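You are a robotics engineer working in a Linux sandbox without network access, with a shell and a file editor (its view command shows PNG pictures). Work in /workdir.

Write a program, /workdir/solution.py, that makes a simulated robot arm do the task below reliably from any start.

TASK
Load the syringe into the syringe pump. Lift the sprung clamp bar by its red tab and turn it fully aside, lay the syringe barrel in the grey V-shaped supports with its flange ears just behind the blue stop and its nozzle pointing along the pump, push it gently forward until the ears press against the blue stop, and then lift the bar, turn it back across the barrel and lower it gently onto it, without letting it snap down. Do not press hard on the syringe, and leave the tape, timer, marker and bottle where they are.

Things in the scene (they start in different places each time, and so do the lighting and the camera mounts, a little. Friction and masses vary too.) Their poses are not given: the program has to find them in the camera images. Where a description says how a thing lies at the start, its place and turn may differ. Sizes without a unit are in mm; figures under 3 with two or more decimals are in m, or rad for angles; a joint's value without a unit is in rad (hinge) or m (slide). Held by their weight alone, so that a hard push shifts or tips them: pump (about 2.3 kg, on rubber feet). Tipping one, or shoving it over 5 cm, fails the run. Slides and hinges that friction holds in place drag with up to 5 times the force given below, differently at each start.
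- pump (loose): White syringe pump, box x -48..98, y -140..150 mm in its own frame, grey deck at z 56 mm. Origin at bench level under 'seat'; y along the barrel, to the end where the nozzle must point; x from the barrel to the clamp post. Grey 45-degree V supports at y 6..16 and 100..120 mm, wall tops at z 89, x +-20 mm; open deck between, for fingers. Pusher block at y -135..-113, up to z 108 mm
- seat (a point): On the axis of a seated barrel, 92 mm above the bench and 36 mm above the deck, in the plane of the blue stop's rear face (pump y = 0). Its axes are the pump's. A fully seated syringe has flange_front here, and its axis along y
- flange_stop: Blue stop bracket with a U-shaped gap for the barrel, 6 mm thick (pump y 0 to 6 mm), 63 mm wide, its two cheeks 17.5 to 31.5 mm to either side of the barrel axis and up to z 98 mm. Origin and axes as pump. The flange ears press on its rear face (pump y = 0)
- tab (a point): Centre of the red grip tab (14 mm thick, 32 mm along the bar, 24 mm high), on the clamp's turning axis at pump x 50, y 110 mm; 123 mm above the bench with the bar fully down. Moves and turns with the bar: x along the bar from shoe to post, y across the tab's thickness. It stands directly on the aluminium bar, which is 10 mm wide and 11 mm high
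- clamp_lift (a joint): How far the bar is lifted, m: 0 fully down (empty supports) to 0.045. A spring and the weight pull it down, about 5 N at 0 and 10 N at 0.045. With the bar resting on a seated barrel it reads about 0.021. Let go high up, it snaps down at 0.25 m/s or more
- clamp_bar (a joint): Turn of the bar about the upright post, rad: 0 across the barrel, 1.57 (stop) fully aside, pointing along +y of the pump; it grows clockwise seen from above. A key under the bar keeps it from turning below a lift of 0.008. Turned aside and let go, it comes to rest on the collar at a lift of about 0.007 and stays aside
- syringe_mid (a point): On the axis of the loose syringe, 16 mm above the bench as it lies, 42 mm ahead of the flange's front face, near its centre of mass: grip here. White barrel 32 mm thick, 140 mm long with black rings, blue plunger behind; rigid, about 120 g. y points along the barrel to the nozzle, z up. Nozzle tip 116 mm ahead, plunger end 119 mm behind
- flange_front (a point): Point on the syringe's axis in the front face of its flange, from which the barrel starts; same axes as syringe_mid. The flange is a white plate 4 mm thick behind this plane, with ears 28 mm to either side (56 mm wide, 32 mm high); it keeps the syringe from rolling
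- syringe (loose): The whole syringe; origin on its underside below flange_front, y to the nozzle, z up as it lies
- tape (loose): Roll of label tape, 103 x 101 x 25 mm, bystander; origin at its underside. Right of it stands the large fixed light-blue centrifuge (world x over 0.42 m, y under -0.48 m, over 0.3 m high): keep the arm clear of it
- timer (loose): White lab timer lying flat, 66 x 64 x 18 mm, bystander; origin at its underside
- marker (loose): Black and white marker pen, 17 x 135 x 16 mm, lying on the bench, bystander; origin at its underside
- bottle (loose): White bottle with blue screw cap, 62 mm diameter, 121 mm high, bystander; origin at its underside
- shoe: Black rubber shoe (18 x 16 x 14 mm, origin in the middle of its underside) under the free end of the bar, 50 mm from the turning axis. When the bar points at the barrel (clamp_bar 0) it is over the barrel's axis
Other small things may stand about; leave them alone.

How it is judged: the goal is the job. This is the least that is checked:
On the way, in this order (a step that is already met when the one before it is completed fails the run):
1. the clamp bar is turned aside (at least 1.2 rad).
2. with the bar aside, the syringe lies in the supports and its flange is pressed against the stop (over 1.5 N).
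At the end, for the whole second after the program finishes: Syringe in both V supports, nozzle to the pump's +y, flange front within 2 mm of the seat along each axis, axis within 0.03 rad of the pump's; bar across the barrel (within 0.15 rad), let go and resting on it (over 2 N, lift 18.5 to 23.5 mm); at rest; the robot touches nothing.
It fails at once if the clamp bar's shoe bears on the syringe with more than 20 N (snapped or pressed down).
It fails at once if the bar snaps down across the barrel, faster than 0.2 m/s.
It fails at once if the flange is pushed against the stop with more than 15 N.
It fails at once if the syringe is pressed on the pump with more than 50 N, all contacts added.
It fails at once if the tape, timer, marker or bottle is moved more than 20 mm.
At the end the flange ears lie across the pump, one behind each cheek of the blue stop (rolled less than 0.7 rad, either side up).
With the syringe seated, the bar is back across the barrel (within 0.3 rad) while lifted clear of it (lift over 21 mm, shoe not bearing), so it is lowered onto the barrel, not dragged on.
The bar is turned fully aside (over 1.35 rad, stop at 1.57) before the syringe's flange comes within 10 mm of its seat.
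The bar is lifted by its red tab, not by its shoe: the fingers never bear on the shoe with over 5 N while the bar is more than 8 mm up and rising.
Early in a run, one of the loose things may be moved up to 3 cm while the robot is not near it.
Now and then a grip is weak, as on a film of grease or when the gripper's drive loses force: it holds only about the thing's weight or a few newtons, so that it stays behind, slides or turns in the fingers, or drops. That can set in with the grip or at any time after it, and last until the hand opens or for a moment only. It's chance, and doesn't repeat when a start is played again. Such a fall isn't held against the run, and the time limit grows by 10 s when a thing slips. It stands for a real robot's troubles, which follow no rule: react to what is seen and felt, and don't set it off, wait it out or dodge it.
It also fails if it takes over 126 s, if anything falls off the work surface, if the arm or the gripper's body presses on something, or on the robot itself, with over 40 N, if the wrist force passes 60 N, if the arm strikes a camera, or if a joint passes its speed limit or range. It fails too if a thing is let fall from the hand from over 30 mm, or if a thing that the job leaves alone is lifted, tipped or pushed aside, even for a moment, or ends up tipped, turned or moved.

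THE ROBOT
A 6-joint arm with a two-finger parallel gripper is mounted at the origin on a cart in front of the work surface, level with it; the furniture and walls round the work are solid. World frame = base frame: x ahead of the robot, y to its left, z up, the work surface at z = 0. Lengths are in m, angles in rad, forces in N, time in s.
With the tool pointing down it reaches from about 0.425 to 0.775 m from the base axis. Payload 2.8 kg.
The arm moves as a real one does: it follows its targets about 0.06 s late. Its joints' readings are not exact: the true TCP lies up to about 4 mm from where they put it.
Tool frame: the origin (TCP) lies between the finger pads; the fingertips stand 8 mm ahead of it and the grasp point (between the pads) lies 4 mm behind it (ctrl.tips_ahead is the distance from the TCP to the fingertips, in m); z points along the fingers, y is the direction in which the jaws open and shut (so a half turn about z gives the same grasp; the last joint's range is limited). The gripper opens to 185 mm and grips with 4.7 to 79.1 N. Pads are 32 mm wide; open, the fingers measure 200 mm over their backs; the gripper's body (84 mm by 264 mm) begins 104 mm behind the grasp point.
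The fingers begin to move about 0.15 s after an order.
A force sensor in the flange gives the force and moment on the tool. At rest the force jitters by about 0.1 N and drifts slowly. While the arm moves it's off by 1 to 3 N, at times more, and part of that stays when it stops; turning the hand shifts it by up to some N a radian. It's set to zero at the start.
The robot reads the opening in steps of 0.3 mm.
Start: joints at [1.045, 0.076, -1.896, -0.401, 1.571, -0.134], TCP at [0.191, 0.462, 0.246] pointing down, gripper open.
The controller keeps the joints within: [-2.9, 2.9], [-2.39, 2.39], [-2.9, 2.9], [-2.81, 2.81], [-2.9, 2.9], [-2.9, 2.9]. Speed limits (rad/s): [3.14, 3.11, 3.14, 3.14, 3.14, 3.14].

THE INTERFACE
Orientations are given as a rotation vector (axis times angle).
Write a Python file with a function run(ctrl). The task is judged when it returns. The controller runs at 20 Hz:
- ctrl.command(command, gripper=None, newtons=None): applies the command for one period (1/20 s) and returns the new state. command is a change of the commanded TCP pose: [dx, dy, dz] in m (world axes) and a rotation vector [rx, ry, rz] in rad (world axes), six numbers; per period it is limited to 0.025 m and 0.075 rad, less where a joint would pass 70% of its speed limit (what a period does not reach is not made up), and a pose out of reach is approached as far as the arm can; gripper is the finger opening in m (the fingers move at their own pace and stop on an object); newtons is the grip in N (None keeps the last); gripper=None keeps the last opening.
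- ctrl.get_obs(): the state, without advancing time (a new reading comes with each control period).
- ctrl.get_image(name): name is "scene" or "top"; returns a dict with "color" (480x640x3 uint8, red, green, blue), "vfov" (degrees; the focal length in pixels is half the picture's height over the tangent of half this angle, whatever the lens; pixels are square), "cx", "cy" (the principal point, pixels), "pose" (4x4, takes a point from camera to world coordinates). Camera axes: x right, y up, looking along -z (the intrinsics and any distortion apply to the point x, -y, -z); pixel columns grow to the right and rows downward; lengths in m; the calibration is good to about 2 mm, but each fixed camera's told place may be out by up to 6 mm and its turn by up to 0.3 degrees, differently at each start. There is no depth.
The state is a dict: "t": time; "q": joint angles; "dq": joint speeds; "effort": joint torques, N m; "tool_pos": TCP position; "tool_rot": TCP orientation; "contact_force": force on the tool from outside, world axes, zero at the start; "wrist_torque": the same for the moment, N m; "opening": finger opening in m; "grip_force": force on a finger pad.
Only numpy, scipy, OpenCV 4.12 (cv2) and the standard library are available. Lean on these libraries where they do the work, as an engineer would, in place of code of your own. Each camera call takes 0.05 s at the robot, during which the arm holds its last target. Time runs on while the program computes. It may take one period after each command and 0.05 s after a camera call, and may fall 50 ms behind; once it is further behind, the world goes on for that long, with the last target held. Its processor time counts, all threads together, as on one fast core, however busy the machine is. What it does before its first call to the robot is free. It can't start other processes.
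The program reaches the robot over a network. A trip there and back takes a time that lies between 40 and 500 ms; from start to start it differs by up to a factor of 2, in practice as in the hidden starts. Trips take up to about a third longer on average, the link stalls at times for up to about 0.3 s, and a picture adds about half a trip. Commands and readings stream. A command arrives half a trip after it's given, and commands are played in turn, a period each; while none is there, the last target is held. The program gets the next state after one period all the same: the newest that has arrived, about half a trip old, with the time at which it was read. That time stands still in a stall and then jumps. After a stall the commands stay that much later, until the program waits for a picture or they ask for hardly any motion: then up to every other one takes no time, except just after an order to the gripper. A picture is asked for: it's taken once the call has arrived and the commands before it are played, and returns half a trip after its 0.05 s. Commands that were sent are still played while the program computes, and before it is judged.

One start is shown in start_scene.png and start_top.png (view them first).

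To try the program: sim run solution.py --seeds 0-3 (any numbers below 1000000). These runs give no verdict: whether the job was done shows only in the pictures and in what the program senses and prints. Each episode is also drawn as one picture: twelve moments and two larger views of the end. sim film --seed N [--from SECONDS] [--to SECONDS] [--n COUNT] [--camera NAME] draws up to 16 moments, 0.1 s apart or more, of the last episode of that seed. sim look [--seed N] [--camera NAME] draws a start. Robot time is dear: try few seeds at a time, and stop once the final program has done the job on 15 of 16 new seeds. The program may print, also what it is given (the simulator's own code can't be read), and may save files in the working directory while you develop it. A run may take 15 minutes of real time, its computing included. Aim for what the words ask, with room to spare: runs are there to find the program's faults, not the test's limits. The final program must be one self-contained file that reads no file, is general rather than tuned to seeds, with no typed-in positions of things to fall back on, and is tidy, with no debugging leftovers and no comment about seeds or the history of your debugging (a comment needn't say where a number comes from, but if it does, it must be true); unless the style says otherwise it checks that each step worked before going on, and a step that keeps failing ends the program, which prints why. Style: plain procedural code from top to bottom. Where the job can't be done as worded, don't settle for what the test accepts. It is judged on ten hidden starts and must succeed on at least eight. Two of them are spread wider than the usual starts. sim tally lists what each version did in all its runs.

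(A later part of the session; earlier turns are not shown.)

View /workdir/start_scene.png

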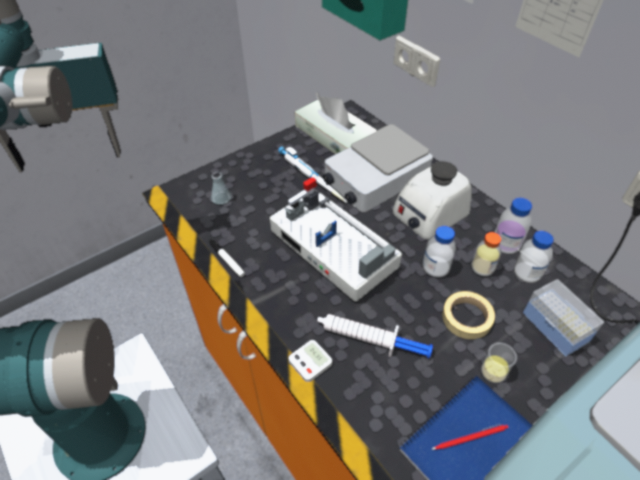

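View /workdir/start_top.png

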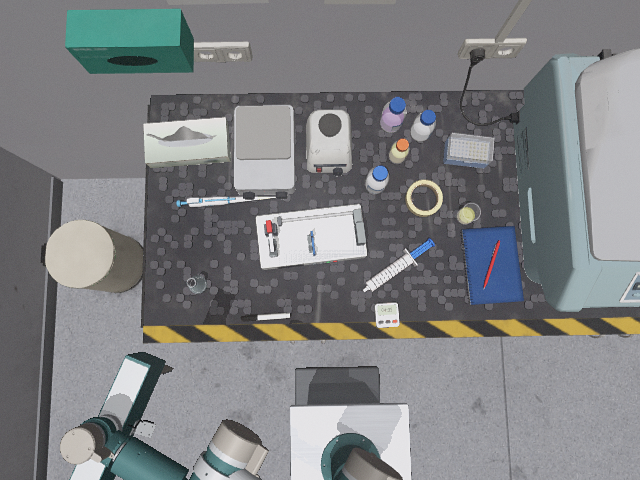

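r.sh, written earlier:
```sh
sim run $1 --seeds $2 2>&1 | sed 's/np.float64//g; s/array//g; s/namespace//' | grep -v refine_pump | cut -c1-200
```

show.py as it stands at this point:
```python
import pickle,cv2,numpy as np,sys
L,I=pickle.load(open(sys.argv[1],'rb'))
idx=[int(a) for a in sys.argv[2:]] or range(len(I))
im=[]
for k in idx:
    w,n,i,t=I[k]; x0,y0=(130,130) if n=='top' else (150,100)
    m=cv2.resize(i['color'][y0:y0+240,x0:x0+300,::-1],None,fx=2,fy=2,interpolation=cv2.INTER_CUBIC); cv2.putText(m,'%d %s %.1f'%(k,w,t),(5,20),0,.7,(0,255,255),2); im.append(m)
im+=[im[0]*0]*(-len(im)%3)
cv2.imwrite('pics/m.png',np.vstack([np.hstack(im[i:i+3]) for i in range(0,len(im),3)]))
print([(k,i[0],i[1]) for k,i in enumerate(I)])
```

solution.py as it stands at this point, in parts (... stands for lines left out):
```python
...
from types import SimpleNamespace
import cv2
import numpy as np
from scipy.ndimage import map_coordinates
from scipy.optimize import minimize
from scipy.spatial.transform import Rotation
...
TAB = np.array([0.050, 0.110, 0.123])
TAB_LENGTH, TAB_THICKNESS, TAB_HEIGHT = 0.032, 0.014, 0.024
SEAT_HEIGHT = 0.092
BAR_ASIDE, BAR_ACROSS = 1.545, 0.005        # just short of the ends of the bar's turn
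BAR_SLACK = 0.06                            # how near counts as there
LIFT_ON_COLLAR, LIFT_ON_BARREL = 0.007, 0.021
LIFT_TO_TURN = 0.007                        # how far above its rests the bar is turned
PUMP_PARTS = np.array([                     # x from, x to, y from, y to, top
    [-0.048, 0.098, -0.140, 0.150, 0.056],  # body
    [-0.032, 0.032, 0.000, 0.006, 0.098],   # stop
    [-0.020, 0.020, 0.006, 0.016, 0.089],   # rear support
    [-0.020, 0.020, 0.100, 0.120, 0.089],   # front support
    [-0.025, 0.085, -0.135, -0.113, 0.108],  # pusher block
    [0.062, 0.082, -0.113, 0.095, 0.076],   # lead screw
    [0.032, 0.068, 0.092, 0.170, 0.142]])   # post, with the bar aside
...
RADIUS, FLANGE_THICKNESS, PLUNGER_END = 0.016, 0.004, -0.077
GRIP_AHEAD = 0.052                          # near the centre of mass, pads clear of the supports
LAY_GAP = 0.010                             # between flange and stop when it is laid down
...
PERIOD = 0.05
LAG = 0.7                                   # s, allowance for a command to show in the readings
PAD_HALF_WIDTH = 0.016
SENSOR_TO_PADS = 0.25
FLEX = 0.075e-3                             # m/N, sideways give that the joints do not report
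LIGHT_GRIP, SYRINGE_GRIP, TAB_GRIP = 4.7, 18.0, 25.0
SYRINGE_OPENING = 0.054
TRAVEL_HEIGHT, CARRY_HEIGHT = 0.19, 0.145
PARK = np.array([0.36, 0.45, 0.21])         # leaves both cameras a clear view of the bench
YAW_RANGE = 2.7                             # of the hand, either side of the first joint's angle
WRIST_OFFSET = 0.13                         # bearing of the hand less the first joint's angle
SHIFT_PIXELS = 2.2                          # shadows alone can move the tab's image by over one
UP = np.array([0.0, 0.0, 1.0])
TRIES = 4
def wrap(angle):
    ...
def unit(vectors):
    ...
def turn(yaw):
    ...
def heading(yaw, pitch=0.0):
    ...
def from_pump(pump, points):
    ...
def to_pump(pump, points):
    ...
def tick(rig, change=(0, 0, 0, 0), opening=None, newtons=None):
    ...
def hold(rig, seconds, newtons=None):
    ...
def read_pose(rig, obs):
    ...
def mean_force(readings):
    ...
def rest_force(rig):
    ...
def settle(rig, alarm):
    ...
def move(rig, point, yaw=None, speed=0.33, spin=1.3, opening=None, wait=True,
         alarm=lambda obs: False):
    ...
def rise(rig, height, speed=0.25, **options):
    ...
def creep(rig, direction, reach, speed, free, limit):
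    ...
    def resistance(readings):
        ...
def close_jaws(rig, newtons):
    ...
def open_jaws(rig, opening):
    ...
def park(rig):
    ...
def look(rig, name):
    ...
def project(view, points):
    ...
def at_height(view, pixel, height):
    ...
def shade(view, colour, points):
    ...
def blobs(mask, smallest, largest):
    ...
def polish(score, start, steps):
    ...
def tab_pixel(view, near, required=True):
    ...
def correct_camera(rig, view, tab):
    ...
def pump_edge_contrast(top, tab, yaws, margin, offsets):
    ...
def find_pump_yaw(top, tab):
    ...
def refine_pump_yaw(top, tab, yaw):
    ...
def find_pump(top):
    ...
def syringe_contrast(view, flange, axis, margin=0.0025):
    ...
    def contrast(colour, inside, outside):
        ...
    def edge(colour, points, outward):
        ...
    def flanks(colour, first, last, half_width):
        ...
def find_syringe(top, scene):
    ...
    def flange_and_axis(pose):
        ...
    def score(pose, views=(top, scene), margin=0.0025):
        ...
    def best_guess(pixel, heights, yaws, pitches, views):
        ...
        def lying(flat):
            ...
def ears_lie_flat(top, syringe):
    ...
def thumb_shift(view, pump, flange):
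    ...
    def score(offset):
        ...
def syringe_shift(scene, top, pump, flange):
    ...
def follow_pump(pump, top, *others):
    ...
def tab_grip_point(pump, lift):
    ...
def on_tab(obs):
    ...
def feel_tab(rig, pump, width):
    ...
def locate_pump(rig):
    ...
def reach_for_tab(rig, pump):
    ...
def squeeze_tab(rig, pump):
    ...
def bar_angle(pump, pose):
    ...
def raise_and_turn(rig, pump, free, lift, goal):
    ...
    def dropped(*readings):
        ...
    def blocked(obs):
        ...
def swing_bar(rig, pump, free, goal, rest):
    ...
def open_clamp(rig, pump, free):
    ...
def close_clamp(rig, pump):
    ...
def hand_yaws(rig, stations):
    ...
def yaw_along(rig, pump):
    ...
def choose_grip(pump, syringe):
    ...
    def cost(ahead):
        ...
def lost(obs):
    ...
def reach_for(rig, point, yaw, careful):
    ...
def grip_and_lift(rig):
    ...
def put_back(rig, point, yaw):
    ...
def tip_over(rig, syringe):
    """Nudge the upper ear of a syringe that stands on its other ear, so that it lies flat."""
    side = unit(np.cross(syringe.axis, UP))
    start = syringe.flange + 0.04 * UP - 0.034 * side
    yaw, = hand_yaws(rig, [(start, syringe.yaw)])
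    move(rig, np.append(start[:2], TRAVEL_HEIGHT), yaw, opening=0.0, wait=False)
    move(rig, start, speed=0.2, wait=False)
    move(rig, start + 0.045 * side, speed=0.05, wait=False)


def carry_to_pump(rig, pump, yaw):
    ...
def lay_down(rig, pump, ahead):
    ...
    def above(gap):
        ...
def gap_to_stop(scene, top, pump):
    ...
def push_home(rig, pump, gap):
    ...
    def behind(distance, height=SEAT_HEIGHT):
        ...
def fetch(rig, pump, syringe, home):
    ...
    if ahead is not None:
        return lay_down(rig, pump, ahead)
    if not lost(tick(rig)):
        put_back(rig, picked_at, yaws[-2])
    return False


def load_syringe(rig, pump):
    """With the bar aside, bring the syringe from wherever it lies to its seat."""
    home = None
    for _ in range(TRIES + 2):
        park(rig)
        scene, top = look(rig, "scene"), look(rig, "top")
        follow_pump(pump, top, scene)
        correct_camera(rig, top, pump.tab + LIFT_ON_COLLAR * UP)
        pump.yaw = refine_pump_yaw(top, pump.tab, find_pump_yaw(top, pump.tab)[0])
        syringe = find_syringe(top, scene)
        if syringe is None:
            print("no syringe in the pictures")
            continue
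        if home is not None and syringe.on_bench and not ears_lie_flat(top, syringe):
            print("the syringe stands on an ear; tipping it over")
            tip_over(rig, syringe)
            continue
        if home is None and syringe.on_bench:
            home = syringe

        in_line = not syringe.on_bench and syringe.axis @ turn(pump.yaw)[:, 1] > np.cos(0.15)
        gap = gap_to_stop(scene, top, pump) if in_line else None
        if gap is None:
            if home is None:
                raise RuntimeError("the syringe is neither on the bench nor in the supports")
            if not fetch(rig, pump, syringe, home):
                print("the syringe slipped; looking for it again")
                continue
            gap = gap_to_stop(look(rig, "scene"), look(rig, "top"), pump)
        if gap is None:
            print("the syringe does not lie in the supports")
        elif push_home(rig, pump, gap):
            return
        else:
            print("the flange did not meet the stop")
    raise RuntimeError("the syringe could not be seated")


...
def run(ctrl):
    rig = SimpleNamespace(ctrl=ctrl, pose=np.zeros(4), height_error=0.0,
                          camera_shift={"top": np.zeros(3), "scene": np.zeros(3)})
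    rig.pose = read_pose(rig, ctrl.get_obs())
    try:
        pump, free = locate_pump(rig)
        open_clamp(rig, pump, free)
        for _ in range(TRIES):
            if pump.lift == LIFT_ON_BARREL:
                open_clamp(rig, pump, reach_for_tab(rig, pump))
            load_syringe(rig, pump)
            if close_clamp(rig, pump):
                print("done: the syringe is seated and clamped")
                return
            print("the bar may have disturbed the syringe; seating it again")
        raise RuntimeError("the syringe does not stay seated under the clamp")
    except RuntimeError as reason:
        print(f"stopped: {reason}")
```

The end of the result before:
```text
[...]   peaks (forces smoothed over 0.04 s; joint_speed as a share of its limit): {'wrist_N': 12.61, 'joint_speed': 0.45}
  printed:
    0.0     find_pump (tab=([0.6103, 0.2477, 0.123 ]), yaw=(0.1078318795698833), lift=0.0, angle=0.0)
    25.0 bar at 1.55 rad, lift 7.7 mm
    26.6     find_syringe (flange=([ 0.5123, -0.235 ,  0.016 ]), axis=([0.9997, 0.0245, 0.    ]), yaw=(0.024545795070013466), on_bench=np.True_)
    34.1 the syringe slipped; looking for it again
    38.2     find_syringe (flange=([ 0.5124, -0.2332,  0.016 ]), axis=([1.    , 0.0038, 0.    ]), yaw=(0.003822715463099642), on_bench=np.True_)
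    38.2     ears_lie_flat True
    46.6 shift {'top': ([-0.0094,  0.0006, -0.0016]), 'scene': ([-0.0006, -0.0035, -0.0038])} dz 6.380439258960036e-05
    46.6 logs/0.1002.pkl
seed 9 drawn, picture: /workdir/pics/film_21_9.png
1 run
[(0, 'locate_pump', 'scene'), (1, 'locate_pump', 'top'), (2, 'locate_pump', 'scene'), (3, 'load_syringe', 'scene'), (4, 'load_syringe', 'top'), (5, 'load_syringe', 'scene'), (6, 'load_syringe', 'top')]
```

```bash
cd /workdir; sed -i 's/ax=ax\*np.sign(ax\[1\]+ax\[0\]\*0.01)/ax=-ax*np.sign(ax[0])/' inj.py; sh r.sh inj.py 9 | grep -v creep; python3 - <<'E'
import pickle,cv2,numpy as np
L,I=pickle.load(open('logs/0.1002.pkl','rb'))
im=[cv2.resize(i[2]['color'][190:340,370:520,::-1] ,None,fx=4,fy=4,interpolation=cv2.INTER_CUBIC) for i in I if i[1]=='top' and i[0]=='load_syringe']
cv2.imwrite('pics/m.png',np.hstack(im[:4]))
E
```

View /workdir/pics/m.png

```text
seed 9: stopped at 36.71 s: the arm or the gripper's body pressed on something with over 40 N (gripper body/arm wrist3 on pump_c17) (36.71 s, 0.28 s of it while the program computed)
  peaks (forces smoothed over 0.04 s; joint_speed as a share of its limit): {'wrist_N': 39.09, 'joint_speed': 0.41}
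  printed:
    0.0     find_pump (tab=([0.6103, 0.2477, 0.123 ]), yaw=(0.1078318795698833), lift=0.0, angle=0.0)
    25.0 bar at 1.55 rad, lift 7.7 mm
    26.6     find_syringe (flange=([ 0.5123, -0.235 ,  0.016 ]), axis=([0.9997, 0.0245, 0.    ]), yaw=(0.024545795070013466), on_bench=np.True_)
    35.1 shift {'top': ([-0.0094,  0.0006, -0.0016]), 'scene': ([-0.0006, -0.0035, -0.0038])} dz 6.380439258960036e-05
    35.1 logs/0.1002.pkl
seed 9 drawn, picture: /workdir/pics/film_22_9.png
1 run
```

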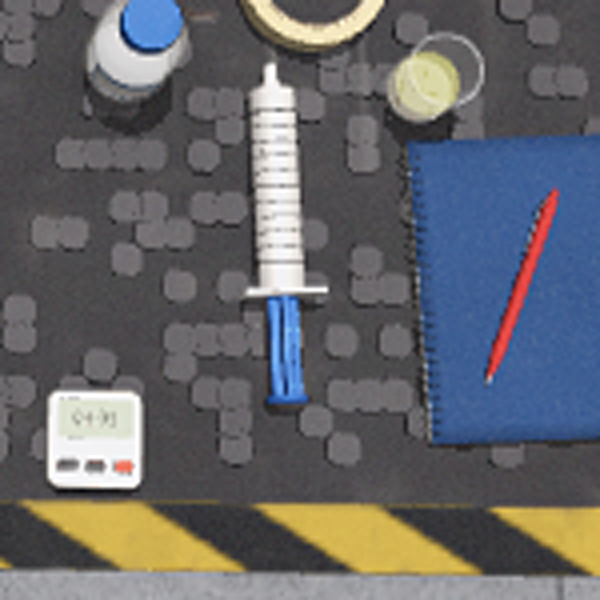

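```bash
cd /workdir; sed -i 's/start = syringe.flange + 0.04 \* UP/start = syringe.flange + 0.042 * UP/' solution.py; cat -n solution.py | sed -n 1,400p
```

```bash
cd /workdir; cat -n solution.py | sed -n '401,$p'; awk 'length>105' solution.py | wc -l
```

```text
     1	"""Load a syringe into a syringe pump and close the clamp on it.
     2	
     3	The cameras give the layout to about a centimetre. The hand then feels for the red tab, which
     4	fixes the pump in the arm's own coordinates and corrects both cameras. Readings arrive late, so
     5	every contact is made at a creep. Lengths are in m, angles in rad, forces in N.
     6	"""
     7	from types import SimpleNamespace
     8	
     9	import cv2
    10	import numpy as np
    11	from scipy.ndimage import map_coordinates
    12	from scipy.optimize import minimize
    13	from scipy.spatial.transform import Rotation
    14	
    15	# The pump, in its own frame.
    16	TAB = np.array([0.050, 0.110, 0.123])
    17	TAB_LENGTH, TAB_THICKNESS, TAB_HEIGHT = 0.032, 0.014, 0.024
    18	SEAT_HEIGHT = 0.092
    19	BAR_ASIDE, BAR_ACROSS = 1.545, 0.005        # just short of the ends of the bar's turn
    20	BAR_SLACK = 0.06                            # how near counts as there
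    21	LIFT_ON_COLLAR, LIFT_ON_BARREL = 0.007, 0.021
    22	LIFT_TO_TURN = 0.007                        # how far above its rests the bar is turned
    23	PUMP_PARTS = np.array([                     # x from, x to, y from, y to, top
    24	    [-0.048, 0.098, -0.140, 0.150, 0.056],  # body
    25	    [-0.032, 0.032, 0.000, 0.006, 0.098],   # stop
    26	    [-0.020, 0.020, 0.006, 0.016, 0.089],   # rear support
    27	    [-0.020, 0.020, 0.100, 0.120, 0.089],   # front support
    28	    [-0.025, 0.085, -0.135, -0.113, 0.108],  # pusher block
    29	    [0.062, 0.082, -0.113, 0.095, 0.076],   # lead screw
    30	    [0.032, 0.068, 0.092, 0.170, 0.142]])   # post, with the bar aside
    31	
    32	# The syringe, measured along its axis from the flange's front face.
    33	RADIUS, FLANGE_THICKNESS, PLUNGER_END = 0.016, 0.004, -0.077
    34	GRIP_AHEAD = 0.052                          # near the centre of mass, pads clear of the supports
    35	LAY_GAP = 0.010                             # between flange and stop when it is laid down
    36	
    37	# The arm.
    38	PERIOD = 0.05
    39	LAG = 0.7                                   # s, allowance for a command to show in the readings
    40	PAD_HALF_WIDTH = 0.016
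    41	SENSOR_TO_PADS = 0.25
    42	FLEX = 0.075e-3                             # m/N, sideways give that the joints do not report
    43	LIGHT_GRIP, SYRINGE_GRIP, TAB_GRIP = 4.7, 18.0, 25.0
    44	SYRINGE_OPENING = 0.054
    45	TRAVEL_HEIGHT, CARRY_HEIGHT = 0.19, 0.145
    46	PARK = np.array([0.36, 0.45, 0.21])         # leaves both cameras a clear view of the bench
    47	YAW_RANGE = 2.7                             # of the hand, either side of the first joint's angle
    48	WRIST_OFFSET = 0.13                         # bearing of the hand less the first joint's angle
    49	
    50	SHIFT_PIXELS = 2.2                          # shadows alone can move the tab's image by over one
    51	UP = np.array([0.0, 0.0, 1.0])
    52	TRIES = 4
    53	
    54	
    55	# ---------------------------------------------------------------- geometry
    56	
    57	def wrap(angle):
    58	    return (angle + np.pi) % (2 * np.pi) - np.pi
    59	
    60	
    61	def unit(vectors):
    62	    return vectors / np.linalg.norm(vectors, axis=-1, keepdims=True)
    63	
    64	
    65	def turn(yaw):
    66	    return Rotation.from_euler("z", yaw).as_matrix()
    67	
    68	
    69	def heading(yaw, pitch=0.0):
    70	    yaw, pitch = np.broadcast_arrays(yaw, pitch)
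    71	    return np.stack([np.cos(yaw) * np.cos(pitch), np.sin(yaw) * np.cos(pitch), np.sin(pitch)], -1)
    72	
    73	
    74	def from_pump(pump, points):
    75	    return pump.tab + (np.asarray(points) - TAB) @ turn(pump.yaw).T
    76	
    77	
    78	def to_pump(pump, points):
    79	    return TAB + (points - pump.tab) @ turn(pump.yaw)
    80	
    81	
    82	# ---------------------------------------------------------------- arm
    83	
    84	def tick(rig, change=(0, 0, 0, 0), opening=None, newtons=None):
    85	    """Change the commanded pose (x, y, z, yaw; the hand always points down) for one period."""
    86	    rig.pose = rig.pose + change
    87	    return rig.ctrl.command([*change[:3], 0, 0, change[3]], opening, newtons)
    88	
    89	
    90	def hold(rig, seconds, newtons=None):
    91	    return [tick(rig, newtons=newtons) for _ in range(round(seconds / PERIOD))]
    92	
    93	
    94	def read_pose(rig, obs):
    95	    yaw = Rotation.from_rotvec(obs["tool_rot"]).as_euler("ZYX")[0]
    96	    return np.append(obs["tool_pos"] - rig.height_error * UP, rig.pose[3] + wrap(yaw - rig.pose[3]))
    97	
    98	
    99	def mean_force(readings):
   100	    """Force on the fingers. Its level part comes from the moment, which is far less noisy."""
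   101	    moment = np.mean([obs["wrist_torque"] for obs in readings], axis=0)
   102	    vertical = np.mean([obs["contact_force"][2] for obs in readings])
   103	    return np.array([-moment[1] / SENSOR_TO_PADS, moment[0] / SENSOR_TO_PADS, vertical])
   104	
   105	
   106	def rest_force(rig):
   107	    return mean_force(hold(rig, 0.2))
   108	
   109	
   110	def settle(rig, alarm):
   111	    """Wait until the readings show the arm at rest at its target, or until the alarm goes.
   112	
   113	    Under load the arm stops some millimetres short, so after a while rest alone will do.
   114	    """
   115	    for count in range(round(3.0 / PERIOD)):
   116	        obs = tick(rig)
   117	        error = read_pose(rig, obs) - rig.pose
   118	        allowed = 0.004 if count * PERIOD < 1.5 * LAG else 0.012
   119	        arrived = np.linalg.norm(error[:3]) < allowed and abs(error[3]) < 5 * allowed
   120	        if alarm(obs) or (arrived and np.abs(obs["dq"]).max() < 0.015):
   121	            return obs
   122	    raise RuntimeError(f"the arm stays {np.round(error, 3)} off its target")
   123	
   124	
   125	def move(rig, point, yaw=None, speed=0.33, spin=1.3, opening=None, wait=True,
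   126	         alarm=lambda obs: False):
   127	    """Go smoothly along a straight line; stop early if alarm(reading). Returns the last reading."""
   128	    way = np.append(point, rig.pose[3] if yaw is None else yaw) - rig.pose
   129	    length = np.linalg.norm(way[:3])
   130	    seconds = max(np.pi / 2 * length / speed, np.pi / 2 * abs(way[3]) / spin,
   131	                  np.sqrt(4 * length), 2 * PERIOD)
   132	    progress = (1 - np.cos(np.linspace(0, np.pi, int(np.ceil(seconds / PERIOD)) + 1))) / 2
   133	    for share in np.diff(progress):
   134	        obs = tick(rig, way * share, opening)
   135	        opening = None
   136	        if alarm(obs):
   137	            return obs
   138	    return settle(rig, alarm) if wait else obs
   139	
   140	
   141	def rise(rig, height, speed=0.25, **options):
   142	    return move(rig, np.append(rig.pose[:2], height), speed=speed, wait=False, **options)
   143	
   144	
   145	def creep(rig, direction, reach, speed, free, limit):
   146	    """Advance until the force against the hand, less `free`, is over `limit` and stays so at rest.
   147	
   148	    Returns None if nothing was met, else the hand's position where that began and where it
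   149	    ended, and the force at rest.
   150	    """
   151	    def resistance(readings):
   152	        return (free - mean_force(readings)) @ direction
   153	
   154	    step = np.append(direction * speed * PERIOD, 0)
   155	    obs, fresh = tick(rig), True
   156	    while reach > 0:
   157	        if resistance([obs]) > limit or reach <= speed * PERIOD:
   158	            readings = hold(rig, LAG)
   159	            if resistance(readings[-3:]) > limit:
   160	                first = next(o for o in [obs] + readings if resistance([o]) > limit)
   161	                return SimpleNamespace(first=read_pose(rig, first)[:3], last=read_pose(rig, readings[-1])[:3],
   162	                                       force=mean_force(readings[-3:]) - free)
   163	            fresh = True
   164	        # Stand still while the link stalls, so that commands do not pile up unseen.
   165	        before, obs = obs, tick(rig, step * fresh)
   166	        reach -= speed * PERIOD * fresh
   167	        fresh = obs["t"] > before["t"]
   168	    return None
   169	
   170	
   171	def close_jaws(rig, newtons):
   172	    """Close until the fingers have stopped on something. Returns the last few readings."""
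   173	    readings = [tick(rig, opening=0.0, newtons=newtons)]
   174	    for _ in range(round(2.2 / PERIOD)):
   175	        readings.append(tick(rig))
   176	        last = readings[-4:]
   177	        if min(o["grip_force"] for o in last) > 0.6 * newtons and last[-1]["t"] > last[0]["t"] + 0.1 \
   178	                and np.ptp([o["opening"] for o in last]) < 0.0004:
   179	            break
   180	    return readings[-3:]
   181	
   182	
   183	def open_jaws(rig, opening):
   184	    obs = tick(rig, opening=opening)
   185	    for _ in range(round(2.5 / PERIOD)):
   186	        if obs["opening"] > opening - 0.006:
   187	            return
   188	        obs = tick(rig)
   189	    raise RuntimeError("the fingers do not open")
   190	
   191	
   192	def park(rig):
   193	    rise(rig, max(rig.pose[2], TRAVEL_HEIGHT))
   194	    move(rig, PARK, np.clip(rig.pose[3], -1.7, 1.7), wait=False)
   195	
   196	
   197	# ---------------------------------------------------------------- cameras
   198	
   199	def look(rig, name):
   200	    """Take a picture. Returns the corrected camera and the picture's red, blue and white parts."""
   201	    image = rig.ctrl.get_image(name)
   202	    r, g, b = cv2.split(cv2.GaussianBlur(image["color"].astype(np.float32) / 255, (0, 0), 0.6))
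   203	    return SimpleNamespace(
   204	        name=name, focal=r.shape[0] / 2 / np.tan(np.radians(image["vfov"]) / 2),
   205	        centre=np.array([image["cx"], image["cy"]]), axes=image["pose"][:3, :3] * [1, -1, -1],
   206	        eye=image["pose"][:3, 3] + rig.camera_shift[name],
   207	        red=np.maximum(r - np.maximum(g, b), 0) / (r + 0.1),
   208	        blue=np.maximum(b - np.maximum(r, g), 0) / (b + 0.1),
   209	        white=np.minimum(np.minimum(r, g), b))
   210	
   211	
   212	def project(view, points):
   213	    local = (points - view.eye) @ view.axes
   214	    return view.centre + view.focal * local[..., :2] / local[..., 2:]
   215	
   216	
   217	def at_height(view, pixel, height):
   218	    ray = view.axes @ np.append((pixel - view.centre) / view.focal, 1)
   219	    return view.eye + np.multiply.outer((height - view.eye[2]) / ray[2], ray)
   220	
   221	
   222	def shade(view, colour, points):
   223	    pixels = project(view, points)
   224	    return map_coordinates(colour, [pixels[..., 1], pixels[..., 0]], order=1)
   225	
   226	
   227	def blobs(mask, smallest, largest):
   228	    _, _, stats, centres = cv2.connectedComponentsWithStats(mask.astype(np.uint8))
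   229	    areas = stats[1:, cv2.CC_STAT_AREA]
   230	    return centres[1:][(areas >= smallest) & (areas <= largest)]
   231	
   232	
   233	def polish(score, start, steps):
   234	    """Climb to the nearest peak of `score`."""
   235	    simplex = np.vstack([np.zeros(len(steps)), np.eye(len(steps))])
   236	    best = minimize(lambda u: -score(start + u * steps), simplex[0], method="Nelder-Mead",
   237	                    options={"initial_simplex": simplex, "xatol": 0.05, "fatol": 1e-3, "maxfev": 250})
   238	    return start + best.x * steps
   239	
   240	
   241	def tab_pixel(view, near, required=True):
   242	    """Centre of the red tab in a picture, given a point within a few centimetres of it."""
   243	    expected = project(view, near)
   244	    found = [p for p in blobs(view.red > 0.3, 25, 260) if np.linalg.norm(p - expected) < 25]
   245	    if required and not found:
   246	        raise RuntimeError(f"the red tab is not to be seen in the {view.name} camera")
   247	    return min(found, key=lambda pixel: np.linalg.norm(pixel - expected), default=None)
   248	
   249	
   250	def correct_camera(rig, view, tab):
   251	    """Shift a camera across its line of sight so that it sees the tab at the point `tab`."""
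   252	    miss = tab - at_height(view, tab_pixel(view, tab), tab[2])
   253	    sight = unit(tab - view.eye)
   254	    shift = miss - sight * (miss @ sight)
   255	    rig.camera_shift[view.name] = rig.camera_shift[view.name] + shift
   256	    view.eye = view.eye + shift
   257	
   258	
   259	def pump_edge_contrast(top, tab, yaws, margin, offsets):
   260	    """For each yaw about the tab, how well the pump's four edges show against the dark bench."""
   261	    contrast = 0
   262	    for start, end, outward, weight in (((0.098, -0.13), (0.098, 0.14), (1, 0), 0.5),
   263	                                        ((-0.048, -0.13), (-0.048, 0.14), (-1, 0), 0.1),
   264	                                        ((-0.038, 0.15), (0.088, 0.15), (0, 1), 0.2),
   265	                                        ((-0.038, -0.14), (0.088, -0.14), (0, -1), 0.2)):
   266	        edge = np.linspace((*start, 0.055), (*end, 0.055), 40) - TAB
   267	        across = np.add.outer([-margin, margin], offsets)[..., None, None] * [*outward, 0]
   268	        points = tab + np.einsum("yij,sonj->syoni", turn(yaws), edge + across)
   269	        inside, outside = shade(top, top.white, points).mean(axis=-1)
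   270	        contrast = contrast + weight * (inside - outside).max(axis=-1)
   271	    return contrast
   272	
   273	
   274	def find_pump_yaw(top, tab):
   275	    """The pump's yaw if its tab is at `tab`, and how well the picture agrees."""
   276	    yaws = np.arange(-np.pi, np.pi, 0.04)
   277	    stop = np.linspace((-0.028, 0.003, 0.09), (0.028, 0.003, 0.09), 8) - TAB
   278	    scores = pump_edge_contrast(top, tab, yaws, 0.008, [0]) \
   279	        + shade(top, top.blue, tab + np.einsum("yij,nj->yni", turn(yaws), stop)).mean(axis=-1)
   280	    return yaws[scores.argmax()], scores.max()
   281	
   282	
   283	def refine_pump_yaw(top, tab, yaw):
   284	    yaws = yaw + np.arange(-0.06, 0.06, 0.002)
   285	    scores = pump_edge_contrast(top, tab, yaws, 0.002, np.arange(-0.009, 0.009, 0.00075))
   286	    return np.average(yaws, weights=np.maximum(scores - 0.9 * scores.max(), 0))
   287	
   288	
   289	def find_pump(top):
   290	    """The pump: its tab's position with the bar down, its yaw, the bar's lift and angle.
   291	
   292	    None if not seen."""
   293	    tabs = [at_height(top, pixel, TAB[2]) for pixel in blobs(top.red > 0.3, 25, 160)]
   294	    fits = [(*find_pump_yaw(top, tab), tab) for tab in tabs]
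   295	    yaw, score, tab = max(fits, key=lambda fit: fit[1], default=(0, 0, None))
   296	    if score < 0.4:
   297	        return None
   298	    return SimpleNamespace(tab=tab, yaw=refine_pump_yaw(top, tab, yaw), lift=0.0, angle=0.0)
   299	
   300	
   301	def syringe_contrast(view, flange, axis, margin=0.0025):
   302	    """How well the outlines of plunger and barrel show, for one pose of the syringe or many."""
   303	    flange, axis = flange[..., None, :], axis[..., None, :]
   304	    sight = unit(flange - view.eye)
   305	    side = unit(np.cross(axis, sight))
   306	    forward = np.cross(sight, side)
   307	    slant = np.sum(axis * sight, axis=-1, keepdims=True)
   308	
   309	    def contrast(colour, inside, outside):
   310	        return (shade(view, colour, inside) - shade(view, colour, outside)).mean(axis=-1)
   311	
   312	    def edge(colour, points, outward):
   313	        return contrast(colour, points - margin * outward, points + margin * outward)
   314	
   315	    def flanks(colour, first, last, half_width):
   316	        along = np.repeat(np.linspace(first, last, 10), 2)[:, None]
   317	        outward = np.tile([1, -1], 10)[:, None] * side
   318	        return edge(colour, flange + along * axis + half_width * outward, outward)
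   319	
   320	    # Seen at a slant, the plunger's ends show as arcs that reach past their centres.
   321	    thumb, root = flange + PLUNGER_END * axis, flange - FLANGE_THICKNESS * axis
   322	    across = np.array([[-1], [0], [1]]) * side
   323	    ends = edge(view.blue, thumb - 0.009 * np.abs(slant) * forward + 0.004 * across, -forward) \
   324	        + edge(view.blue, root + 0.009 * slant * forward + 0.004 * across, forward)
   325	    # The thumb disc is wider than the stem, which tells one end from the other.
   326	    disc = contrast(view.blue, thumb + 0.003 * axis + 0.012 * across, root - 0.003 * axis + 0.012 * across)
   327	    plunger = 0.6 * flanks(view.blue, -0.066, -0.008, 0.0095) + 0.2 * ends + 0.3 * disc
   328	    return plunger, np.maximum(flanks(view.white, 0.010, 0.135, RADIUS), 0)
   329	
   330	
   331	def find_syringe(top, scene):
   332	    """The syringe, wherever it lies: its flange point and its axis; None if not seen."""
   333	    def flange_and_axis(pose):
   334	        """A pose is the plunger's middle, yaw and pitch."""
   335	        axis = heading(pose[..., 3], pose[..., 4])
   336	        return pose[..., :3] + (FLANGE_THICKNESS - PLUNGER_END) / 2 * axis, axis
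   337	
   338	    def score(pose, views=(top, scene), margin=0.0025):
   339	        return sum(sum(syringe_contrast(view, *flange_and_axis(pose), margin)) for view in views)
   340	
   341	    def best_guess(pixel, heights, yaws, pitches, views):
   342	        height, yaw, pitch = (grid.ravel() for grid in np.meshgrid(heights, yaws, pitches))
   343	        poses = np.column_stack([at_height(top, pixel, height), yaw, pitch])
   344	        scores = score(poses, views, 0.004)
   345	        return scores.max(), poses[scores.argmax()], pixel
   346	
   347	    # The overhead camera picks the blue patch and its line; the two cameras give height and tilt.
   348	    masks = top.blue > 0.22, top.blue > 0.14, (top.blue > 0.14) & (top.white > 0.28)
   349	    patches = [pixel for mask in masks for pixel in blobs(mask, 90, 420)]
   350	    if not patches:
   351	        return None
   352	    _, guess, pixel = max((best_guess(pixel, 0.04, np.arange(-np.pi, np.pi, 0.06), 0.0, [top])
   353	                           for pixel in patches), key=lambda fit: fit[0])
   354	    fits = [best_guess(pixel, np.arange(0.01, 0.15, 0.004), yaw, np.arange(-0.6, 0.61, 0.1), [top, scene])
   355	            for yaw in (guess[3], guess[3] + np.pi)]
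   356	    pose = max((polish(score, fit[1], np.array([0.002, 0.002, 0.003, 0.03, 0.05])) for fit in fits),
   357	               key=score)
   358	    flange, axis = flange_and_axis(pose)
   359	    on_bench = flange[2] < RADIUS + 0.018 and abs(pose[4]) < 0.15
   360	    if on_bench:
   361	        # Its height is known there, so the overhead camera alone places it best.
   362	        def lying(flat):
   363	            return np.array([flat[0], flat[1], RADIUS, flat[2], 0.0])
   364	        start = np.append(at_height(top, project(top, pose[:3]), RADIUS)[:2], pose[3])
   365	        pose = lying(polish(lambda flat: score(lying(flat), [top]), start, np.array([0.002, 0.002, 0.02])))
   366	        flange, axis = flange_and_axis(pose)
   367	    if score(pose, [top]) < 0.15:
   368	        return None
   369	    return SimpleNamespace(flange=flange, axis=axis, yaw=pose[3], on_bench=on_bench)
   370	
   371	
   372	def ears_lie_flat(top, syringe):
   373	    """Whether the ears of a syringe on the bench stand out to both sides of its barrel."""
   374	    side = unit(np.cross(syringe.axis, UP))
   375	    along = np.linspace(-0.010, 0.006, 9)[:, None] * syringe.axis
   376	    ears = [shade(top, top.white, syringe.flange + along + offset * side) for offset in (-0.024, 0.024)]
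   377	    return min(np.ptp(ear) for ear in ears) > 0.15
   378	
   379	
   380	def thumb_shift(view, pump, flange):
   381	    """How far ahead of `flange`, along the pump, a camera sees the syringe; None if it does not.
   382	
   383	    It goes by the plunger's thumb end, which is clear of both the hand and the blue stop.
   384	    """
   385	    axis = turn(pump.yaw)[:, 1]
   386	    thumb = flange + PLUNGER_END * axis
   387	    sight = unit(thumb - view.eye)
   388	    plane = np.array([axis, unit(np.cross(axis, sight))])
   389	    rim = thumb - 0.011 * abs(axis @ sight) * np.cross(sight, plane[1])
   390	    end = [(0.0, across) for across in np.linspace(-0.006, 0.006, 6)]
   391	    flanks = [(along, side * 0.011) for along in (0.012, 0.020, 0.028) for side in (-1, 1)]
   392	    outline = np.array(end + flanks)
   393	    outward = 0.004 * np.array([(-1, 0)] * len(end) + [(0, -1), (0, 1)] * 3)
   394	
   395	    def score(offset):
   396	        inside, outside = (shade(view, view.blue, rim + (offset[..., None, :] + points) @ plane)
   397	                           for points in (outline - outward, outline + outward))
   398	        return (inside - outside).mean(axis=-1) - outside[..., :len(end)].mean(axis=-1) / 2
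   399	
   400	    grid = np.stack(np.meshgrid(np.arange(-0.03, 0.03, 0.001), np.arange(-0.01, 0.01, 0.001)), -1)
```

```text
   401	    offset = polish(score, grid.reshape(-1, 2)[score(grid).argmax()], np.array([0.001, 0.001]))
   402	    # With its end hidden by the arm, the plunger would be too short to reach here.
   403	    root = flange + (offset + [(-0.010, -0.004), (-0.010, 0.004)]) @ plane
   404	    whole = shade(view, view.blue, root).max() > 0.12
   405	    return offset[0] if whole and score(offset) > 0.12 and abs(offset[1]) < 0.009 else None
   406	
   407	
   408	def syringe_shift(scene, top, pump, flange):
   409	    """How far ahead of `flange` the syringe is; None unless it is in line and at that height.
   410	
   411	    A wrong height looks like a shift to the scene camera only. The arm may hide it from the other.
   412	    """
   413	    oblique, overhead = thumb_shift(scene, pump, flange), thumb_shift(top, pump, flange)
   414	    if oblique is None or overhead is None:
   415	        return oblique
   416	    return overhead if abs(oblique - overhead) < 0.009 else None
   417	
   418	
   419	def follow_pump(pump, top, *others):
   420	    """With the bar aside, move the pump to where `top` sees it if every view shows a shift."""
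   421	    tab = pump.tab + LIFT_ON_COLLAR * UP
   422	    for view in (*others, top):
   423	        pixel = tab_pixel(view, tab, required=False)
   424	        if pixel is None or np.linalg.norm(pixel - project(view, tab)) < SHIFT_PIXELS:
   425	            return
   426	    print("the pump has moved")
   427	    pump.tab = at_height(top, pixel, tab[2]) - LIFT_ON_COLLAR * UP
   428	    pump.yaw = refine_pump_yaw(top, pump.tab, pump.yaw)
   429	
   430	
   431	# ---------------------------------------------------------------- the clamp
   432	
   433	def tab_grip_point(pump, lift):
   434	    return pump.tab + (lift + 0.002) * UP
   435	
   436	
   437	def on_tab(obs):
   438	    return abs(obs["opening"] - TAB_THICKNESS) < 0.002
   439	
   440	
   441	def feel_tab(rig, pump, width):
   442	    """Use the jaws as a caliper: they stall on the tab's nearer face, which gives its middle.
   443	
   444	    Returns the force reading from before they touched.
   445	    """
   446	    free = rest_force(rig)
   447	    readings = close_jaws(rig, LIGHT_GRIP)
   448	    jaws = turn(rig.pose[3])[:, 1]
   449	    push = (mean_force(readings) - free) @ jaws
   450	    slack = readings[-1]["opening"] - width
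   451	    if slack < -0.003:
   452	        raise RuntimeError("the fingers closed without meeting the tab")
   453	    if abs(push) < readings[-1]["grip_force"]:   # both pads bear on it
   454	        slack = 0.0
   455	    middle = read_pose(rig, readings[-1])[:3] + jaws * (np.sign(push) * max(slack, 0) / 2 + FLEX * push)
   456	    pump.tab = pump.tab + jaws * ((middle - pump.tab) @ jaws)
   457	    return free
   458	
   459	
   460	def locate_pump(rig):
   461	    """Find the pump by eye, then its tab by touch, and correct the cameras with that.
   462	
   463	    Leaves the jaws on the tab. Returns the pump and the force reading with the hand free.
   464	    """
   465	    for attempt in range(TRIES):
   466	        if attempt:
   467	            park(rig)
   468	        before, top = look(rig, "scene"), look(rig, "top")
   469	        pump = find_pump(top)
   470	        if pump is None:
   471	            print("no pump in the picture")
   472	            continue
   473	        move(rig, pump.tab + 0.055 * UP, pump.yaw + np.pi / 2, opening=0.0, wait=False)
   474	        scene = look(rig, "scene")
   475	        if np.linalg.norm(tab_pixel(scene, pump.tab) - tab_pixel(before, pump.tab)) > SHIFT_PIXELS:
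   476	            print("the pump has moved")
   477	            continue
   478	
   479	        on_top = pump.tab + (TAB_HEIGHT / 2 + rig.ctrl.tips_ahead) * UP
   480	        obs = move(rig, on_top + 0.006 * UP, speed=0.07)
   481	        rig.pose = read_pose(rig, obs)
   482	        touch = creep(rig, -UP, 0.014, 0.003, rest_force(rig), 3.0)
   483	        if touch is None:
   484	            print("the fingers missed the tab")
   485	            continue
   486	        rig.height_error = touch.first[2] - on_top[2]
   487	        rig.pose[2] -= rig.height_error
   488	        rise(rig, on_top[2] + 0.005)
   489	        open_jaws(rig, 0.07)
   490	
   491	        move(rig, tab_grip_point(pump, 0), speed=0.07)
   492	        feel_tab(rig, pump, TAB_LENGTH)
   493	        tick(rig, opening=0.07)
   494	        hold(rig, 0.3)
   495	        move(rig, tab_grip_point(pump, 0), pump.yaw)
   496	        free = feel_tab(rig, pump, TAB_THICKNESS)
   497	        for view in (scene, top):
   498	            correct_camera(rig, view, pump.tab)
   499	        return pump, free
   500	    raise RuntimeError("the pump's tab could not be found")
   501	
   502	
   503	def reach_for_tab(rig, pump):
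   504	    """From above the tab, come down and close the jaws lightly on it."""
   505	    move(rig, tab_grip_point(pump, pump.lift), speed=0.1)
   506	    return feel_tab(rig, pump, TAB_THICKNESS)
   507	
   508	
   509	def squeeze_tab(rig, pump):
   510	    if np.linalg.norm((pump.tab - rig.pose[:3])[:2]) > 0.0007:
   511	        tick(rig, opening=0.04)
   512	        hold(rig, 0.2)
   513	        move(rig, tab_grip_point(pump, pump.lift), speed=0.02, wait=False)
   514	    tick(rig, opening=0.0, newtons=TAB_GRIP)
   515	    hold(rig, 0.6)
   516	
   517	
   518	def bar_angle(pump, pose):
   519	    return pump.yaw - pose[3]
   520	
   521	
   522	def raise_and_turn(rig, pump, free, lift, goal):
   523	    """Raise the gripped bar to `lift` and turn it to `goal`.
   524	
   525	    Returns whether it got there aloft, and how far it got. If it did not, the bar is taken to one
   526	    of its two sure rests: aside, or across if it hardly left there.
   527	    """
   528	    spring = 5 + 5 * lift / 0.045
   529	    point, start = tab_grip_point(pump, lift), bar_angle(pump, rig.pose)
   530	    obs = move(rig, point, speed=0.03)
   531	    short = point[2] - read_pose(rig, obs)[2]
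   532	    if short > 0.002:
   533	        point = point + short * UP
   534	        move(rig, point, speed=0.03, wait=False)
   535	        obs = hold(rig, LAG)[-1]
   536	    twist = obs["wrist_torque"][2]
   537	
   538	    def dropped(*readings):
   539	        return (free - mean_force(readings))[2] < 0.7 * spring or not on_tab(readings[-1]) \
   540	            or readings[-1]["grip_force"] < 0.5 * TAB_GRIP
   541	
   542	    def blocked(obs):
   543	        return abs(obs["wrist_torque"][2] - twist) > 0.55
   544	
   545	    angle, readings = start, hold(rig, 0.2)
   546	    for _ in range(2 * TRIES):
   547	        if dropped(*readings[-4:]) or blocked(readings[-1]):
   548	            break
   549	        obs = move(rig, point, pump.yaw - goal, spin=0.9, alarm=lambda o: dropped(o) or blocked(o))
   550	        angle = bar_angle(pump, read_pose(rig, obs))
   551	        if abs(angle - goal) < BAR_SLACK and not dropped(obs):
   552	            if blocked(obs):    # by its end stop
   553	                move(rig, point, pump.yaw - angle, wait=False)
   554	            return True, angle
   555	        readings = hold(rig, LAG + 0.2)
   556	
   557	    reached = bar_angle(pump, rig.pose)
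   558	    # A shoe that has fallen on the barrel drags it towards the stop on its way aside.
   559	    if max(angle, start) > 0.15:
   560	        move(rig, point, pump.yaw - BAR_ASIDE + BAR_SLACK / 2, spin=0.9)
   561	    else:
   562	        move(rig, point, pump.yaw - start)
   563	    return False, reached
   564	
   565	
   566	def swing_bar(rig, pump, free, goal, rest):
   567	    """With the jaws on the tab, lift the bar, turn it to `goal` and lower it to the lift `rest`.
   568	
   569	    Leaves the hand above the tab. Returns whether the bar got there as it should, and whether
   570	    its shoe may have been dragged over the barrel.
   571	    """
   572	    squeeze_tab(rig, pump)
   573	    aloft, reached = raise_and_turn(rig, pump, free, max(pump.lift, rest) + LIFT_TO_TURN, goal)
   574	    pump.angle = bar_angle(pump, rig.pose)
   575	    aside = pump.angle > BAR_ASIDE - BAR_SLACK
   576	
   577	    top = read_pose(rig, tick(rig))[2]
   578	    if aloft:
   579	        # Reversing the loaded joints takes some millimetres of command before the hand moves.
   580	        move(rig, rig.pose[:3] - 0.012 * UP, speed=0.0045, wait=False,
   581	             alarm=lambda o: read_pose(rig, o)[2] < top - 0.0003 or (free - mean_force([o]))[2] < 4.5)
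   582	    # The bar is down once the spring pulls on the hand with less than 3.5 N.
   583	    down = creep(rig, -UP, 0.045, 0.003 if aside else 0.0015, free, -3.5)
   584	    if down is None:
   585	        raise RuntimeError("the bar does not come to rest")
   586	    square = on_tab(tick(rig))
   587	    open_jaws(rig, 0.04)
   588	    rise(rig, TRAVEL_HEIGHT + rest)
   589	
   590	    # The loaded arm strays sideways a little and can take the pump with it.
   591	    pump.tab[:2] = (down.last + FLEX * down.force)[:2]
   592	    pump.lift = LIFT_ON_COLLAR if aside else rest if aloft else pump.lift
   593	    felt = down.first[2] - tab_grip_point(pump, 0)[2]
   594	    lowered = aloft and abs(felt - rest) < 0.003
   595	    outcome = f"lift {1000 * felt:.1f} mm" if lowered else "after slipping or sticking"
   596	    print(f"bar at {pump.angle:.2f} rad, {outcome}")
   597	    return square and (aside if goal == BAR_ASIDE else lowered), aside and reached < 1.2
   598	
   599	
   600	def open_clamp(rig, pump, free):
   601	    """With the jaws on the tab, turn the bar aside."""
   602	    for attempt in range(TRIES):
   603	        if attempt:
   604	            free = reach_for_tab(rig, pump)
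   605	        if swing_bar(rig, pump, free, BAR_ASIDE, LIFT_ON_COLLAR)[0]:
   606	            return
   607	    raise RuntimeError("the bar could not be turned aside")
   608	
   609	
   610	def close_clamp(rig, pump):
   611	    """Bring the bar down on the barrel. Returns False if the syringe may have left its seat."""
   612	    move(rig, np.append(pump.tab[:2], TRAVEL_HEIGHT), pump.yaw - pump.angle, opening=0.04, wait=False)
   613	    for _ in range(TRIES):
   614	        closed, dragged = swing_bar(rig, pump, reach_for_tab(rig, pump), BAR_ACROSS, LIFT_ON_BARREL)
   615	        if dragged:
   616	            return False
   617	        if closed:
   618	            seat = from_pump(pump, (0, 0, SEAT_HEIGHT))
   619	            for name, tolerance in (("top", 0.004), ("scene", 0.008)):
   620	                shift = thumb_shift(look(rig, name), pump, seat)
   621	                if shift is not None:
   622	                    return abs(shift) < tolerance
   623	            return False
   624	    raise RuntimeError("the bar could not be lowered onto the barrel")
   625	
   626	
   627	# ---------------------------------------------------------------- the syringe
   628	
   629	def hand_yaws(rig, stations):
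   630	    """The hand's yaw at each station (point, heading of the syringe) of one grasp.
   631	
   632	    Of the two grasps half a turn apart, takes the one that turns least within the joint's range.
   633	    """
   634	    bearings = np.array([np.arctan2(point[1], point[0]) - WRIST_OFFSET for point, _ in stations])
   635	    options = []
   636	    for flip in (0, np.pi):
   637	        wrist = wrap(np.array([yaw for _, yaw in stations]) + flip - bearings)
   638	        yaws = bearings + wrist
   639	        turning = abs(yaws[0] - rig.pose[3]) + 2 * np.abs(np.diff(yaws)).sum() + abs(yaws[-1] + np.pi / 2)
   640	        options.append((max(np.abs(wrist).max(), YAW_RANGE), turning, list(yaws)))
   641	    return min(options)[2]
   642	
   643	
   644	def yaw_along(rig, pump):
   645	    """The nearest yaw of the hand that has the jaws shut across the pump."""
   646	    return rig.pose[3] + wrap(2 * (pump.yaw + np.pi / 2 - rig.pose[3])) / 2
   647	
   648	
   649	def choose_grip(pump, syringe):
   650	    """How far ahead of the flange the fingers best fit round the barrel, clear of the pump."""
   651	    side = unit(np.cross(syringe.axis, UP))
   652	    fingers = np.array([along * heading(syringe.yaw) + across * side
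   653	                        for along in np.linspace(-0.019, 0.019, 9)
   654	                        for across in (-0.036, -0.027, -0.018, 0.018, 0.027, 0.036)])
   655	
   656	    def cost(ahead):
   657	        x, y, z = to_pump(pump, syringe.flange + ahead * syringe.axis + fingers - 0.014 * UP).T[..., None]
   658	        x0, x1, y0, y1, top = PUMP_PARTS.T
   659	        return np.sum((x > x0) & (x < x1) & (y > y0) & (y < y1) & (z < top)) + abs(ahead - GRIP_AHEAD)
   660	
   661	    return min(GRIP_AHEAD + np.arange(-0.030, 0.075, 0.005), key=cost)
   662	
   663	
   664	def lost(obs):
   665	    return obs["opening"] < 2 * RADIUS - 0.002
   666	
   667	
   668	def reach_for(rig, point, yaw, careful):
   669	    """Put the open jaws round the barrel; if `careful`, feeling for anything under the fingers."""
   670	    move(rig, np.append(point[:2], TRAVEL_HEIGHT), yaw, opening=SYRINGE_OPENING, wait=False)
   671	    if not careful:
   672	        move(rig, point, speed=0.2)
   673	        return
   674	    move(rig, point + 0.026 * UP, speed=0.2)
   675	    # Off the bench its height is less sure, so go deeper to be certain of passing its middle.
   676	    blocked = creep(rig, -UP, min(0.031, rig.pose[2] - RADIUS), 0.008, rest_force(rig), 4.0)
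   677	    if blocked is not None:
   678	        rise(rig, blocked.first[2] + 0.001)
   679	
   680	
   681	def grip_and_lift(rig):
   682	    """Grip the barrel and lift it. Returns whether it came along."""
   683	    for _ in range(2):
   684	        obs = close_jaws(rig, SYRINGE_GRIP)[-1]
   685	        # A fallen barrel can be wedged askew between the pads until it is lifted.
   686	        if not lost(obs) and obs["opening"] < 2 * RADIUS + 0.01 and obs["grip_force"] > 0.6 * SYRINGE_GRIP:
   687	            return not lost(rise(rig, max(CARRY_HEIGHT, rig.pose[2] + 0.07), speed=0.2, alarm=lost))
   688	        open_jaws(rig, SYRINGE_OPENING)
   689	    return False
   690	
   691	
   692	def put_back(rig, point, yaw):
   693	    """Set the syringe on the bench, gripped lightly so that it levels. Returns whether it got there."""
   694	    if lost(move(rig, np.append(point[:2], rig.pose[2]), yaw, speed=0.25, wait=False, alarm=lost)) \
   695	            or lost(move(rig, point + 0.05 * UP, speed=0.15, alarm=lost)):
   696	        return False
   697	    free = mean_force(hold(rig, 0.2, LIGHT_GRIP))
   698	    obs = move(rig, point, speed=0.04, alarm=lambda o: (mean_force([o]) - free)[2] > 15)
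   699	    open_jaws(rig, SYRINGE_OPENING)
   700	    return not lost(obs)
   701	
   702	
   703	def tip_over(rig, syringe):
   704	    """Nudge the upper ear of a syringe that stands on its other ear, so that it lies flat."""
   705	    side = unit(np.cross(syringe.axis, UP))
   706	    start = syringe.flange + 0.042 * UP - 0.034 * side
   707	    yaw, = hand_yaws(rig, [(start, syringe.yaw)])
   708	    move(rig, np.append(start[:2], TRAVEL_HEIGHT), yaw, opening=0.0, wait=False)
   709	    move(rig, start, speed=0.2, wait=False)
   710	    move(rig, start + 0.045 * side, speed=0.05, wait=False)
   711	
   712	
   713	def carry_to_pump(rig, pump, yaw):
   714	    """Bring the syringe over the pump's rear end, where its turn cannot sweep into the clamp.
   715	
   716	    Returns how far ahead of the flange it is seen to be held, or None if it has slipped.
   717	    """
   718	    if lost(move(rig, from_pump(pump, (0, -0.07, CARRY_HEIGHT)), yaw, speed=0.25, wait=False, alarm=lost)):
   719	        return None
   720	    hold(rig, 0.1)
   721	    scene, top = look(rig, "scene"), look(rig, "top")
   722	    obs = tick(rig)
   723	    shift = syringe_shift(scene, top, pump, read_pose(rig, obs)[:3] - GRIP_AHEAD * turn(pump.yaw)[:, 1])
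   724	    if lost(obs) or shift is None or not -0.015 < shift < 0.008:
   725	        return None
   726	    follow_pump(pump, top)
   727	    return GRIP_AHEAD - shift
   728	
   729	
   730	def lay_down(rig, pump, ahead):
   731	    """Lower the barrel into the supports and let go. The light grip caps the force on it."""
   732	    def above(gap):
   733	        return from_pump(pump, (0, ahead - LAY_GAP, SEAT_HEIGHT + gap))
   734	
   735	    if lost(move(rig, above(0.04), yaw_along(rig, pump), speed=0.2, wait=False, alarm=lost)) \
   736	            or lost(move(rig, above(0.016), speed=0.06, alarm=lost)):
   737	        return False
   738	    free = mean_force(hold(rig, 0.2, LIGHT_GRIP))
   739	    move(rig, above(0.002), speed=0.02, wait=False)
   740	    creep(rig, -UP, 0.006, 0.0015, free, 2.0)
   741	    open_jaws(rig, 0.046)
   742	    rise(rig, SEAT_HEIGHT + 0.04)
   743	    return True
   744	
   745	
   746	def gap_to_stop(scene, top, pump):
   747	    """The gap between flange and stop if the syringe lies in the supports behind it, else None."""
   748	    shift = syringe_shift(scene, top, pump, from_pump(pump, (0, -LAY_GAP, SEAT_HEIGHT)))
   749	    return None if shift is None or shift > LAY_GAP + 0.004 else LAY_GAP - shift
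   750	
   751	
   752	def push_home(rig, pump, gap):
   753	    """Straddle the plunger and push on both ears. Returns whether they pressed on the stop."""
   754	    def behind(distance, height=SEAT_HEIGHT):
   755	        return from_pump(pump, (0, -distance - FLANGE_THICKNESS - PAD_HALF_WIDTH, height))
   756	
   757	    move(rig, behind(gap + 0.012, rig.pose[2]), yaw_along(rig, pump), opening=0.032, wait=False)
   758	    move(rig, behind(gap + 0.012), speed=0.08)
   759	    free = rest_force(rig)
   760	    forward = turn(pump.yaw)[:, 1]
   761	    move(rig, behind(0.003), speed=0.015, alarm=lambda o: (free - mean_force([o])) @ forward > 2.5)
   762	    touch = creep(rig, forward, 0.008, 0.0015, free, 2.5)
   763	    move(rig, rig.pose[:3] - 0.008 * forward, speed=0.03, wait=False)
   764	    rise(rig, TRAVEL_HEIGHT)
   765	    if touch is None:
   766	        return False
   767	    beyond = (touch.first - behind(0)) @ forward
   768	    print(f"flange pressed with {-touch.force @ forward:.1f} N, {1000 * beyond:+.1f} mm from the expected place")
   769	    return abs(beyond) < 0.0035
   770	
   771	
   772	def fetch(rig, pump, syringe, home):
   773	    """Pick the syringe up and lay it in the supports. Returns whether it stayed in the hand.
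   774	
   775	    One that has fallen where it cannot be gripped level and at the usual place goes by way of
   776	    `home`, where it first lay on the bench.
   777	    """
   778	    fallen = not syringe.on_bench or np.linalg.norm(syringe.flange - home.flange) > 0.02
   779	    ahead = choose_grip(pump, syringe) if fallen else GRIP_AHEAD
   780	    regrip = not syringe.on_bench or abs(ahead - GRIP_AHEAD) > 0.001
   781	    stations = [(syringe.flange + ahead * syringe.axis, syringe.yaw)]
   782	    if regrip:
   783	        stations.append((home.flange + ahead * home.axis, home.yaw))
   784	    yaws = hand_yaws(rig, stations + [(pump.tab, pump.yaw + np.pi / 2)])
   785	
   786	    reach_for(rig, stations[0][0], yaws[0], careful=fallen)
   787	    if not grip_and_lift(rig):
   788	        return False
   789	    if regrip:
   790	        print("returning the fallen syringe to the bench for a proper grip")
   791	        if not put_back(rig, stations[1][0], yaws[1]):
   792	            return False
   793	        move(rig, home.flange + GRIP_AHEAD * home.axis, speed=0.06, wait=False)
   794	        if not grip_and_lift(rig):
   795	            return False
   796	    picked_at = np.append(rig.pose[:2], RADIUS)
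   797	    ahead = carry_to_pump(rig, pump, yaws[-1])
   798	    if ahead is not None:
   799	        return lay_down(rig, pump, ahead)
   800	    if not lost(tick(rig)):
   801	        put_back(rig, picked_at, yaws[-2])
   802	    return False
   803	
   804	
   805	def load_syringe(rig, pump):
   806	    """With the bar aside, bring the syringe from wherever it lies to its seat."""
   807	    home = None
   808	    for _ in range(TRIES + 2):
   809	        park(rig)
   810	        scene, top = look(rig, "scene"), look(rig, "top")
   811	        follow_pump(pump, top, scene)
   812	        correct_camera(rig, top, pump.tab + LIFT_ON_COLLAR * UP)
   813	        pump.yaw = refine_pump_yaw(top, pump.tab, find_pump_yaw(top, pump.tab)[0])
   814	        syringe = find_syringe(top, scene)
   815	        if syringe is None:
   816	            print("no syringe in the pictures")
   817	            continue
   818	        if home is not None and syringe.on_bench and not ears_lie_flat(top, syringe):
   819	            print("the syringe stands on an ear; tipping it over")
   820	            tip_over(rig, syringe)
   821	            continue
   822	        if home is None and syringe.on_bench:
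   823	            home = syringe
   824	
   825	        in_line = not syringe.on_bench and syringe.axis @ turn(pump.yaw)[:, 1] > np.cos(0.15)
   826	        gap = gap_to_stop(scene, top, pump) if in_line else None
   827	        if gap is None:
   828	            if home is None:
   829	                raise RuntimeError("the syringe is neither on the bench nor in the supports")
   830	            if not fetch(rig, pump, syringe, home):
   831	                print("the syringe slipped; looking for it again")
   832	                continue
   833	            gap = gap_to_stop(look(rig, "scene"), look(rig, "top"), pump)
   834	        if gap is None:
   835	            print("the syringe does not lie in the supports")
   836	        elif push_home(rig, pump, gap):
   837	            return
   838	        else:
   839	            print("the flange did not meet the stop")
   840	    raise RuntimeError("the syringe could not be seated")
   841	
   842	
   843	# ---------------------------------------------------------------- the job
   844	
   845	def run(ctrl):
   846	    rig = SimpleNamespace(ctrl=ctrl, pose=np.zeros(4), height_error=0.0,
   847	                          camera_shift={"top": np.zeros(3), "scene": np.zeros(3)})
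   848	    rig.pose = read_pose(rig, ctrl.get_obs())
   849	    try:
   850	        pump, free = locate_pump(rig)
   851	        open_clamp(rig, pump, free)
   852	        for _ in range(TRIES):
   853	            if pump.lift == LIFT_ON_BARREL:
   854	                open_clamp(rig, pump, reach_for_tab(rig, pump))
   855	            load_syringe(rig, pump)
   856	            if close_clamp(rig, pump):
   857	                print("done: the syringe is seated and clamped")
   858	                return
   859	            print("the bar may have disturbed the syringe; seating it again")
   860	        raise RuntimeError("the syringe does not stay seated under the clamp")
   861	    except RuntimeError as reason:
   862	        print(f"stopped: {reason}")
9
```

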